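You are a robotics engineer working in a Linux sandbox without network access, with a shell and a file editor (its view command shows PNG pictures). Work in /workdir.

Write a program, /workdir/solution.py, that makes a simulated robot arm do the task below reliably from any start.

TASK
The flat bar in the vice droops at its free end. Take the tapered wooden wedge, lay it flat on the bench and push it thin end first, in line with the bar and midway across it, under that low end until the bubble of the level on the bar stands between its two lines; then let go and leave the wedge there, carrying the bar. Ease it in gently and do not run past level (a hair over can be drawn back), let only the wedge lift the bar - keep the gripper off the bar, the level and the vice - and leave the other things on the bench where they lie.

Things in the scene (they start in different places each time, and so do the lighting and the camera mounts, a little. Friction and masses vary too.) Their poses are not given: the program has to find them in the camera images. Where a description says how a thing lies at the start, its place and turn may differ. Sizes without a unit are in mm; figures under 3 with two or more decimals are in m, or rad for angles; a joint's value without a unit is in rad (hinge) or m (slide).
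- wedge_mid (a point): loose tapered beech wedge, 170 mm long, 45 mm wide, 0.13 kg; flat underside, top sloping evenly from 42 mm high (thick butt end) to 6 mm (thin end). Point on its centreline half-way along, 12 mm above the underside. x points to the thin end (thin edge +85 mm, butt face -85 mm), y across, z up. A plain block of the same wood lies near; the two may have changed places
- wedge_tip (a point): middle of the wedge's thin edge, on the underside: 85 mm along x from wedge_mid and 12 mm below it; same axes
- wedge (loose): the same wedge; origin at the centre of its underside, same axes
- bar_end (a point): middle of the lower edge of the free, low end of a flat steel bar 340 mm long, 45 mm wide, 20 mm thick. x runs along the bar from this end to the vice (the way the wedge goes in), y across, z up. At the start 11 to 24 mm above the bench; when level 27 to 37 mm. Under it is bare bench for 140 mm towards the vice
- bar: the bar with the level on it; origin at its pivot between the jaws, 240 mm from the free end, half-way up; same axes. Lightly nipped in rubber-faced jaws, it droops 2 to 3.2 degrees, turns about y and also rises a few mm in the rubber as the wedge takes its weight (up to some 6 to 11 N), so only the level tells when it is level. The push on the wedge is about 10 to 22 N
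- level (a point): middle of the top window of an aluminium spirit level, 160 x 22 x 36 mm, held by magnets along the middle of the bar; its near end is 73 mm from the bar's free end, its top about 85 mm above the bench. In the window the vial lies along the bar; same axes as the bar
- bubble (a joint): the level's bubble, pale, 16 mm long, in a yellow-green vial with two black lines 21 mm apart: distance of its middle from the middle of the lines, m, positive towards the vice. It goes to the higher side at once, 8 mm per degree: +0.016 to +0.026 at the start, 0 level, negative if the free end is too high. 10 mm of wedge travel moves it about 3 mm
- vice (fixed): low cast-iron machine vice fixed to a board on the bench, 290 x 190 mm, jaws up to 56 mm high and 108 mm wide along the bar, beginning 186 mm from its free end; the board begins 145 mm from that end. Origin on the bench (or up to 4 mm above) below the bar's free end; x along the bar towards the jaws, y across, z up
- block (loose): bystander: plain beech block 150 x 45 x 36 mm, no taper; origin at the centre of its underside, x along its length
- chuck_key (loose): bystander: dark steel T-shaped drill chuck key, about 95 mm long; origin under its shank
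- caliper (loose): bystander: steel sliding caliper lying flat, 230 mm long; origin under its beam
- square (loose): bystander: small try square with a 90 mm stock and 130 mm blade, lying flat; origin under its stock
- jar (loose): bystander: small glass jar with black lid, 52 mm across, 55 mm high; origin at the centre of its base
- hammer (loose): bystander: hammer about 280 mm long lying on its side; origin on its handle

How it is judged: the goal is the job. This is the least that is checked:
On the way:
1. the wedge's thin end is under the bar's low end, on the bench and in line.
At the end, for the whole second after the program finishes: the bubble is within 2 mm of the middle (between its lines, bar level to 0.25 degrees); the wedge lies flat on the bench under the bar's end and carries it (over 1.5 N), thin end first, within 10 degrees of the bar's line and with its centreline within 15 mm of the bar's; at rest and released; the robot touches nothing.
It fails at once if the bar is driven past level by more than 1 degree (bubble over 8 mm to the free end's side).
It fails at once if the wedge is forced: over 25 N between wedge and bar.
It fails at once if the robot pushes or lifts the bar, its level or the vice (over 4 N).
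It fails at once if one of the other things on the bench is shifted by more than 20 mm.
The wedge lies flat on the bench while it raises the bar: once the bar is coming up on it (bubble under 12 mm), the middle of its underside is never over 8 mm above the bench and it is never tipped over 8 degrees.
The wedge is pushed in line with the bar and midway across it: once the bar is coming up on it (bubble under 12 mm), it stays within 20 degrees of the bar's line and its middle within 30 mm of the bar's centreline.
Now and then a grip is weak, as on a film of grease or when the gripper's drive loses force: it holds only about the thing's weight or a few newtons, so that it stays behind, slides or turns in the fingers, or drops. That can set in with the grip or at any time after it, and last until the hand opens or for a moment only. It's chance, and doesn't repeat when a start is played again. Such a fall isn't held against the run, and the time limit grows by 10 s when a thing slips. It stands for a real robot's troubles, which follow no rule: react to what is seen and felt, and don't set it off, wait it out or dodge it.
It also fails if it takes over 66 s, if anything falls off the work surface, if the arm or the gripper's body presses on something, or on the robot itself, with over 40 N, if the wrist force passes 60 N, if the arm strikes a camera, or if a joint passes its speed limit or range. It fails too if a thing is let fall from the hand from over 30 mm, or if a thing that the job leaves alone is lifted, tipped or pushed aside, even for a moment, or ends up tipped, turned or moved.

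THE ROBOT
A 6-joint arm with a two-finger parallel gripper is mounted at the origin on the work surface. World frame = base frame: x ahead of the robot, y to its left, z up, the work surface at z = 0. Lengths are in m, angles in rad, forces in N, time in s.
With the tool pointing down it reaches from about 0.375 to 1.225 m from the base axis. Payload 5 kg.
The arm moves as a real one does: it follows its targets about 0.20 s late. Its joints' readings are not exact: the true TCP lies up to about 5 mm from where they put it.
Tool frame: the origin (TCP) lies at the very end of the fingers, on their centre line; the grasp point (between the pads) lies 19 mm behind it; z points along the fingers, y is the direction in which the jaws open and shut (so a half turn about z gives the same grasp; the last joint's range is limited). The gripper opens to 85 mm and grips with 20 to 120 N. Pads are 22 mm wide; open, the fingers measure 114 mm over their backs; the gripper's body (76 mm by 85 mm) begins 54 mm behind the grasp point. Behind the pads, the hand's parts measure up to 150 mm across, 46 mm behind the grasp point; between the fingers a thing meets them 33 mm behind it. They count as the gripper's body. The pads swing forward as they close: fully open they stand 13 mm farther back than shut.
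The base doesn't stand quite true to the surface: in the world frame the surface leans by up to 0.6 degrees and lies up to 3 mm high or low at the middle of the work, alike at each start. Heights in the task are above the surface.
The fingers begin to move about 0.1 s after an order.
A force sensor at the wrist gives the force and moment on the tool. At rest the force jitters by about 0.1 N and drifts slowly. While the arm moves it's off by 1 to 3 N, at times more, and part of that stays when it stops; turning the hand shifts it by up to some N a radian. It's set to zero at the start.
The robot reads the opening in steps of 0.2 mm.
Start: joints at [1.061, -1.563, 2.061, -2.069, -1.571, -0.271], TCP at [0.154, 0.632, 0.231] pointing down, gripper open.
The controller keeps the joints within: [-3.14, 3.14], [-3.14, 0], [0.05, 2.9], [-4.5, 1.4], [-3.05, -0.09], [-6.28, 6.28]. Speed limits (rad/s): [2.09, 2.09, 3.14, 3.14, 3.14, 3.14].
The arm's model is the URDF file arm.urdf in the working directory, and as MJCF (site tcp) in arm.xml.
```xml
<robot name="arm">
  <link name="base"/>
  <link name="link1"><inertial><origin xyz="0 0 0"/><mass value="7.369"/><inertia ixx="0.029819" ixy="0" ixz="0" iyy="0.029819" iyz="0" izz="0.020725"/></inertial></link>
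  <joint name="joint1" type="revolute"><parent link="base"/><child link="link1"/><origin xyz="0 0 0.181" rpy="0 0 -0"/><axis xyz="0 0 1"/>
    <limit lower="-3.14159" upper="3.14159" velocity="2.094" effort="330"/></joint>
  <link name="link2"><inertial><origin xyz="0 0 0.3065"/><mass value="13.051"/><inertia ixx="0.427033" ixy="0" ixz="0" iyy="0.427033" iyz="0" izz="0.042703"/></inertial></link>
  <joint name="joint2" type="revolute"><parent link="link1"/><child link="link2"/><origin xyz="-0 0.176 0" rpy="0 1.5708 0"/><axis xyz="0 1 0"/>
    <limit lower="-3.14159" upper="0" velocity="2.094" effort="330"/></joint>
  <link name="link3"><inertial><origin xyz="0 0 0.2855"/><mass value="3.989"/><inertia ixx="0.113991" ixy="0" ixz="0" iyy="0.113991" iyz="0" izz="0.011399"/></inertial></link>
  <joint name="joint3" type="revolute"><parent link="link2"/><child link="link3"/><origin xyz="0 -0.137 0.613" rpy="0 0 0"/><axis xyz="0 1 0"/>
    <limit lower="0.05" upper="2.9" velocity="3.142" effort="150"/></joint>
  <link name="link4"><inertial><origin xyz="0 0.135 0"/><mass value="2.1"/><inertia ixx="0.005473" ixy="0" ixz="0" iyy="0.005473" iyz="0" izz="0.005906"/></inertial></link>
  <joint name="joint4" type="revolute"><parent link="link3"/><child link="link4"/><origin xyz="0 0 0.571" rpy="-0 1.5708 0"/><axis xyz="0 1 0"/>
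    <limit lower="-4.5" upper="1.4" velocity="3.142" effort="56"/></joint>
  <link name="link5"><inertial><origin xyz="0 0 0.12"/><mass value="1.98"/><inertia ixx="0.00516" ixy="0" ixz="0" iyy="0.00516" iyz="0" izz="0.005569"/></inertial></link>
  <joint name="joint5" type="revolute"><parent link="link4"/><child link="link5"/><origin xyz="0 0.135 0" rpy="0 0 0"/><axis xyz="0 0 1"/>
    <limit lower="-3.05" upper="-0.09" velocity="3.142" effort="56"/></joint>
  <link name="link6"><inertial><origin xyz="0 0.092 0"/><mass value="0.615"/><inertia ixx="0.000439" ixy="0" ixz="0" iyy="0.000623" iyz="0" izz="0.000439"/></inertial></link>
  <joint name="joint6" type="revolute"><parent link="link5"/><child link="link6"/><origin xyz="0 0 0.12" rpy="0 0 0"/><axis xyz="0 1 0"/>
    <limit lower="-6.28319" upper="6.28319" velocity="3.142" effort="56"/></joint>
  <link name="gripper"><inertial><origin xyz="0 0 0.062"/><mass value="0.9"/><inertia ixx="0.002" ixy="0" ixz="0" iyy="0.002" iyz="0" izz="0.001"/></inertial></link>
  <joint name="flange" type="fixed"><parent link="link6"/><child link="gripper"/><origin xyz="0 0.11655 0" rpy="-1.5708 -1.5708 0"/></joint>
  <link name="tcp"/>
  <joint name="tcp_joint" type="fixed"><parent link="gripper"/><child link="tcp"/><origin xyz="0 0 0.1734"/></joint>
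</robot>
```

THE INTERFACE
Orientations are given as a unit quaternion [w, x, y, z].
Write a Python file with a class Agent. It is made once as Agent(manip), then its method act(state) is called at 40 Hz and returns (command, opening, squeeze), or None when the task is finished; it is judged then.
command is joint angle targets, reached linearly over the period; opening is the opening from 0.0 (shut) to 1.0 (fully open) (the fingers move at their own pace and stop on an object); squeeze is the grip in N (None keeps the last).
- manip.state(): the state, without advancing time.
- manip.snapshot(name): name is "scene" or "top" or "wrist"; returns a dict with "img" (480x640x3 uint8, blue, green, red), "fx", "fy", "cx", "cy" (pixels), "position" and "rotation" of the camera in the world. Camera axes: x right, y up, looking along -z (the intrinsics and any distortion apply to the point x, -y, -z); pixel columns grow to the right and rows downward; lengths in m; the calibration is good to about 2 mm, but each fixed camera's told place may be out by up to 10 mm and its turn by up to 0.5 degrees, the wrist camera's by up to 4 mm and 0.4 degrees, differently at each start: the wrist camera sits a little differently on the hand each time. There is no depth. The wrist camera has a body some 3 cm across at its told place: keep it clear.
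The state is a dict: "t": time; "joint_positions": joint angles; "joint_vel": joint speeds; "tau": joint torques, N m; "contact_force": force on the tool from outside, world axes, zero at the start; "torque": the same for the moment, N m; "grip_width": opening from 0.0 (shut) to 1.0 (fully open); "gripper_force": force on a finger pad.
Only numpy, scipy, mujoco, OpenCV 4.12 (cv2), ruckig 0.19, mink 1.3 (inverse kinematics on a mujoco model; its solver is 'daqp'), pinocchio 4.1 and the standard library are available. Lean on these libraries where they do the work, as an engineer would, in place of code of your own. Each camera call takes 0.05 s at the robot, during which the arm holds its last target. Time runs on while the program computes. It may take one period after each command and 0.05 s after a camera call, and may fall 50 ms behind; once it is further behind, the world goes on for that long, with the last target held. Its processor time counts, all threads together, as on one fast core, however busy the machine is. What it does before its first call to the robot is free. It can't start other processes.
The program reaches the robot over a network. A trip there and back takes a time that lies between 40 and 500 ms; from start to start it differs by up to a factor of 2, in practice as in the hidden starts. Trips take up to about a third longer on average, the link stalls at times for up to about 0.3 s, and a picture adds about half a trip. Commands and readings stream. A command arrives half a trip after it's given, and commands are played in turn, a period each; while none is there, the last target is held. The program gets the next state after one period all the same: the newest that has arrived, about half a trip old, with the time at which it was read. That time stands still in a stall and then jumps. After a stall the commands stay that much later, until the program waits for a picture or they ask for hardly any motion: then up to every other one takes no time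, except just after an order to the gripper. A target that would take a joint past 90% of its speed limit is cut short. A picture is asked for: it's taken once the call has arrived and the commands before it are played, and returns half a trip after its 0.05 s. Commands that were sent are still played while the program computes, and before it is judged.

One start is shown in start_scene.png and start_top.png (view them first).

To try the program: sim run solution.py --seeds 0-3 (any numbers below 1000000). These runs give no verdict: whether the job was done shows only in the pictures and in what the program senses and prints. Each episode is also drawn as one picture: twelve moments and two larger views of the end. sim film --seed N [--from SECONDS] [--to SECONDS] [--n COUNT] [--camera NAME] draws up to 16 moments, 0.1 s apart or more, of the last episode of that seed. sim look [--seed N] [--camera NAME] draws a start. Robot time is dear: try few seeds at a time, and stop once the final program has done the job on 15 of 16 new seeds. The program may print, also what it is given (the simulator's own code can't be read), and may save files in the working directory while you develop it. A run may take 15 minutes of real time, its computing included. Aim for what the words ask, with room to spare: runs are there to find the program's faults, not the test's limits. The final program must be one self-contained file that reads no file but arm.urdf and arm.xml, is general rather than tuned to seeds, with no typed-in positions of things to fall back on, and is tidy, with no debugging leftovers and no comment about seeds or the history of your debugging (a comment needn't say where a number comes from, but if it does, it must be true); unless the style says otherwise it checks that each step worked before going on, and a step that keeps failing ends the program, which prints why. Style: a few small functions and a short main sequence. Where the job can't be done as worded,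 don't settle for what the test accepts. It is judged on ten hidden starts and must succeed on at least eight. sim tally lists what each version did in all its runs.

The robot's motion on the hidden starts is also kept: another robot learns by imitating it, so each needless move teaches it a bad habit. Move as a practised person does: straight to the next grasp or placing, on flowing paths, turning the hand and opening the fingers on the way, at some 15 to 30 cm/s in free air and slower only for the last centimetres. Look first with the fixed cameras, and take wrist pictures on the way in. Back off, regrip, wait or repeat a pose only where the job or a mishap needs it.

```bash
cd /workdir; ls -la; cat arm.xml; sim --help; nproc
```

View /workdir/start_scene.png

View /workdir/start_top.png

```text
total 832
drwxr-xr-x  3 agent agent   4096 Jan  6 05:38 .
drwxr-xr-x 23 root  root    4096 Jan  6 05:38 ..
-rw-r--r--  1 agent agent   2861 Jan  1  1970 arm.urdf
-rw-r--r--  1 agent agent   1916 Jan  1  1970 arm.xml
drwxr-xr-x  2 agent agent   4096 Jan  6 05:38 pics
-rw-r--r--  1 agent agent 422760 Jan  1  1970 start_scene.png
-rw-r--r--  1 agent agent 401540 Jan  1  1970 start_top.png
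<mujoco model="arm">
  <compiler angle="radian" eulerseq="XYZ"/>
  <worldbody>
    <body name="link1" pos="0 0 0.181" euler="0 0 -0">
      <joint name="joint1" axis="0 0 1" range="-3.14159 3.14159" armature="7.38"/>
      <inertial pos="0 0 0" mass="7.369" fullinertia="0.029819 0.029819 0.020725 0 0 0"/>
      <body name="link2" pos="-0 0.176 0" euler="0 1.5708 0">
        <joint name="joint2" axis="0 1 0" range="-3.14159 0" armature="7.38"/>
        <inertial pos="0 0 0.3065" mass="13.051" fullinertia="0.427033 0.427033 0.042703 0 0 0"/>
        <body name="link3" pos="0 -0.137 0.613" euler="0 0 0">
          <joint name="joint3" axis="0 1 0" range="0.05 2.9" armature="2.77"/>
          <inertial pos="0 0 0.2855" mass="3.989" fullinertia="0.113991 0.113991 0.011399 0 0 0"/>
          <body name="link4" pos="0 0 0.571" euler="-0 1.5708 0">
            <joint name="joint4" axis="0 1 0" range="-4.5 1.4" armature="0.847"/>
            <inertial pos="0 0.135 0" mass="2.1" fullinertia="0.005473 0.005473 0.005906 0 0 0"/>
            <body name="link5" pos="0 0.135 0" euler="0 0 0">
              <joint name="joint5" axis="0 0 1" range="-3.05 -0.09" armature="0.839"/>
              <inertial pos="0 0 0.12" mass="1.98" fullinertia="0.00516 0.00516 0.005569 0 0 0"/>
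              <body name="link6" pos="0 0 0.12" euler="0 0 0">
                <joint name="joint6" axis="0 1 0" range="-6.28319 6.28319" armature="0.833"/>
                <inertial pos="0 0.092 0" mass="0.615" fullinertia="0.000439 0.000623 0.000439 0 0 0"/>
                <body name="gripper" pos="0 0.11655 0" euler="-1.5708 -1.5708 0">
                  <inertial pos="0 0 0.062" mass="0.9" diaginertia="0.002 0.002 0.001"/>
                  <site name="tcp" pos="0 0 0.1734"/>
                </body>
              </body>
            </body>
          </body>
        </body>
      </body>
    </body>
  </worldbody>
</mujoco>usage: sim [-h] {run,look,film,tally} ...

positional arguments:
  {run,look,film,tally}

options:
  -h, --help            show this help message and exit
4
```

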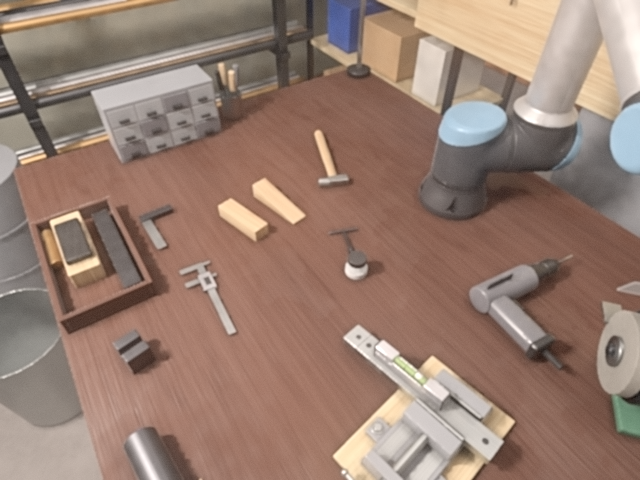

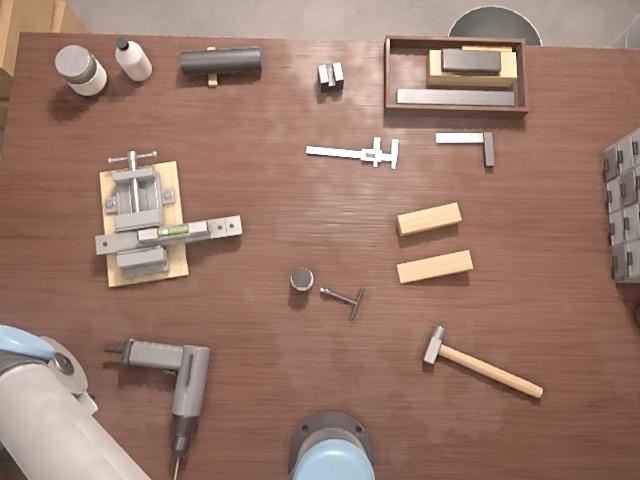

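```bash
cd /workdir; sim run --help; sim look --help; sim film --help; for s in 1 2 3; do sim look --seed $s; done; ls pics; sim tally
```

```text
usage: sim run [-h] [--seeds SEEDS] [--film] program

positional arguments:
  program

options:
  -h, --help     show this help message and exit
  --seeds SEEDS
  --film
usage: sim look [-h] [--seed SEED] [--camera CAMERA]

options:
  -h, --help       show this help message and exit
  --seed SEED
  --camera CAMERA
usage: sim film [-h] [--seed SEED] [--from START] [--to STOP] [--n N]
                [--camera CAMERA]

options:
  -h, --help       show this help message and exit
  --seed SEED
  --from START
  --to STOP
  --n N
  --camera CAMERA
picture: /workdir/pics/look_1.png
picture: /workdir/pics/look_2.png
picture: /workdir/pics/look_3.png
look_1.png
look_2.png
look_3.png
no runs yet
```

View /workdir/pics/look_1.png

```bash
cd /workdir; for c in top wrist scene; do sim look --seed 2 --camera $c; done; ls -la pics; python -c "
import cv2,glob
for f in glob.glob('pics/*'): print(f,cv2.imread(f).shape)"
```

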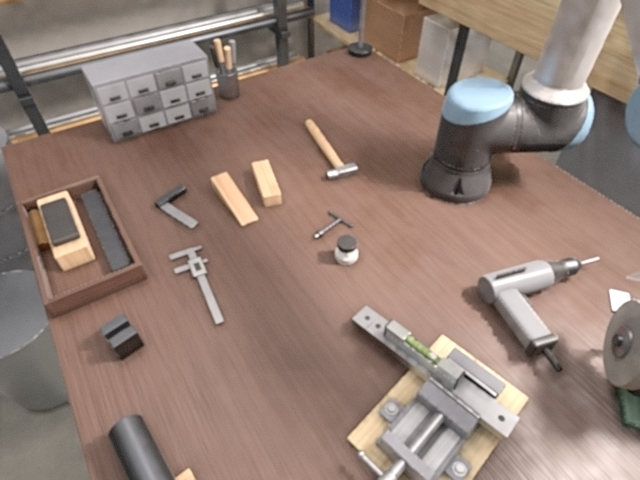

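```text
picture: /workdir/pics/look_4.png
picture: /workdir/pics/look_5.png
picture: /workdir/pics/look_6.png
total 2440
drwxr-xr-x 2 agent agent   4096 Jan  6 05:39 .
drwxr-xr-x 3 agent agent   4096 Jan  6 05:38 ..
-rw-r--r-- 1 agent agent 425855 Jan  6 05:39 look_1.png
-rw-r--r-- 1 agent agent 425713 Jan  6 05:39 look_2.png
-rw-r--r-- 1 agent agent 425368 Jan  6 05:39 look_3.png
-rw-r--r-- 1 agent agent 405269 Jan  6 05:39 look_4.png
-rw-r--r-- 1 agent agent 379968 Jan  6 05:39 look_5.png
-rw-r--r-- 1 agent agent 425713 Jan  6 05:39 look_6.png
pics/look_5.png (480, 640, 3)
pics/look_4.png (480, 640, 3)
pics/look_3.png (480, 640, 3)
pics/look_6.png (480, 640, 3)
pics/look_1.png (480, 640, 3)
pics/look_2.png (480, 640, 3)
```

View /workdir/pics/look_5.png

```bash
cd /workdir; mkdir -p data; cat > cap.py <<'E'
import pickle,glob,numpy as np
class Agent:
    def __init__(s,m): s.m=m
    def act(s,st):
        d={n:s.m.snapshot(n) for n in ('top','scene','wrist')}
        d['st']=st; 
        n=len(glob.glob('/workdir/data/cap_*.pkl'))
        pickle.dump(d,open('data/cap_%02d.pkl'%n,'wb'))
        for k in ('top','scene','wrist'):
            print(k,{a:(np.round(b,4).tolist() if a!='img' else 0) for a,b in d[k].items()})
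        print(st, s.m.state()['t'])
        return None
E
sim run cap.py --seeds 0-1; ls data pics
```

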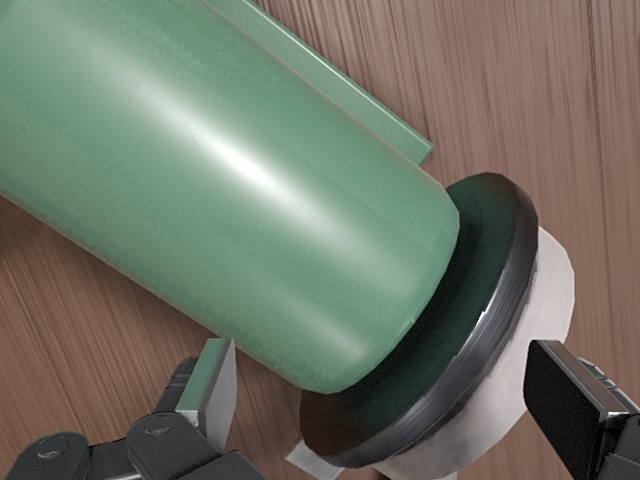

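```text
seed 0: ran (1.67 s)
  peaks (forces smoothed over 0.04 s; joint_speed as a share of its limit): {'wrist_N': 0.03, 'joint_speed': 0.0}
  printed:
    top {'img': 0, 'fx': 502.1766, 'fy': 502.1766, 'cx': 323.3457, 'cy': 239.0026, 'position': [0.2472, 0.0226, 1.1911], 'rotation': [-0.6928, -0.0768, 0.0755, 0.713]}
    scene {'img': 0, 'fx': 450.8904, 'fy': 450.8904, 'cx': 318.2779, 'cy': 242.3443, 'position': [0.8373, 0.6357, 0.8482], 'rotation': [0.2485, 0.0985, 0.3435, 0.9003]}
    wrist {'img': 0, 'fx': 495.7781, 'fy': 495.7781, 'cx': 318.767, 'cy': 244.9076, 'position': [0.1536, 0.7082, 0.3748], 'rotation': [0.9824, -0.1436, 0.0178, -0.118]}
    {'t': 0.0, 'joint_positions': array([ 1.06099864, -1.56330056,  2.06120259, -2.06879943, -1.57079931,
           -0.27100376]), 'joint_vel': array([-0.00011443, -0.0004148 , -0.00160705,  0.00060547, -0.00194646,
            0.00018433]), 'tau': array([ 3.42657840e-01, -4.26096602e+01, -4.12237435e+01, -4.10135438e+00,
            1.09781312e-02,  3.62195642e-03]), 'contact_force': array([0., 0., 0.]), 'torque': array([-4.76335004e-05, -6.70218568e-04,  4.05422182e-04]), 'gripper_force': 0.0, 'grip_width': 0.9996604215456675} 0.3417
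seed 1: ran (1.69 s)
  peaks (forces smoothed over 0.04 s; joint_speed as a share of its limit): {'wrist_N': 0.03, 'joint_speed': 0.0}
  printed:
    top {'img': 0, 'fx': 502.1766, 'fy': 502.1766, 'cx': 323.3457, 'cy': 239.0026, 'position': [0.2247, 0.0346, 1.2089], 'rotation': [-0.688, -0.0826, 0.0754, 0.7171]}
    scene {'img': 0, 'fx': 450.8904, 'fy': 450.8904, 'cx': 318.2779, 'cy': 242.3443, 'position': [0.842, 0.6156, 0.806], 'rotation': [0.26, 0.1006, 0.3438, 0.8967]}
    wrist {'img': 0, 'fx': 495.7781, 'fy': 495.7781, 'cx': 318.767, 'cy': 244.9076, 'position': [0.1536, 0.7082, 0.3748], 'rotation': [0.9824, -0.1436, 0.0178, -0.118]}
    {'t': 0.0, 'joint_positions': array([ 1.06100039, -1.56329896,  2.06120016, -2.06880117, -1.57079881,
           -0.27099914]), 'joint_vel': array([-6.07470208e-04, -6.72445961e-05, -1.50189554e-03,  8.72532732e-04,
           -5.74476384e-04,  8.06437024e-04]), 'tau': array([ 3.44636309e-01, -4.26216240e+01, -4.12192279e+01, -4.09999947e+00,
            2.10599685e-02,  8.46866416e-03]), 'contact_force': array([0., 0., 0.]), 'torque': array([0.00776821, 0.00517851, 0.00292715]), 'gripper_force': 0.0, 'grip_width': 0.9996604215456675} 0.3667
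2 run
data:
cap_00.pkl
cap_01.pkl

pics:
look_1.png
look_2.png
look_3.png
look_4.png
look_5.png
look_6.png
```

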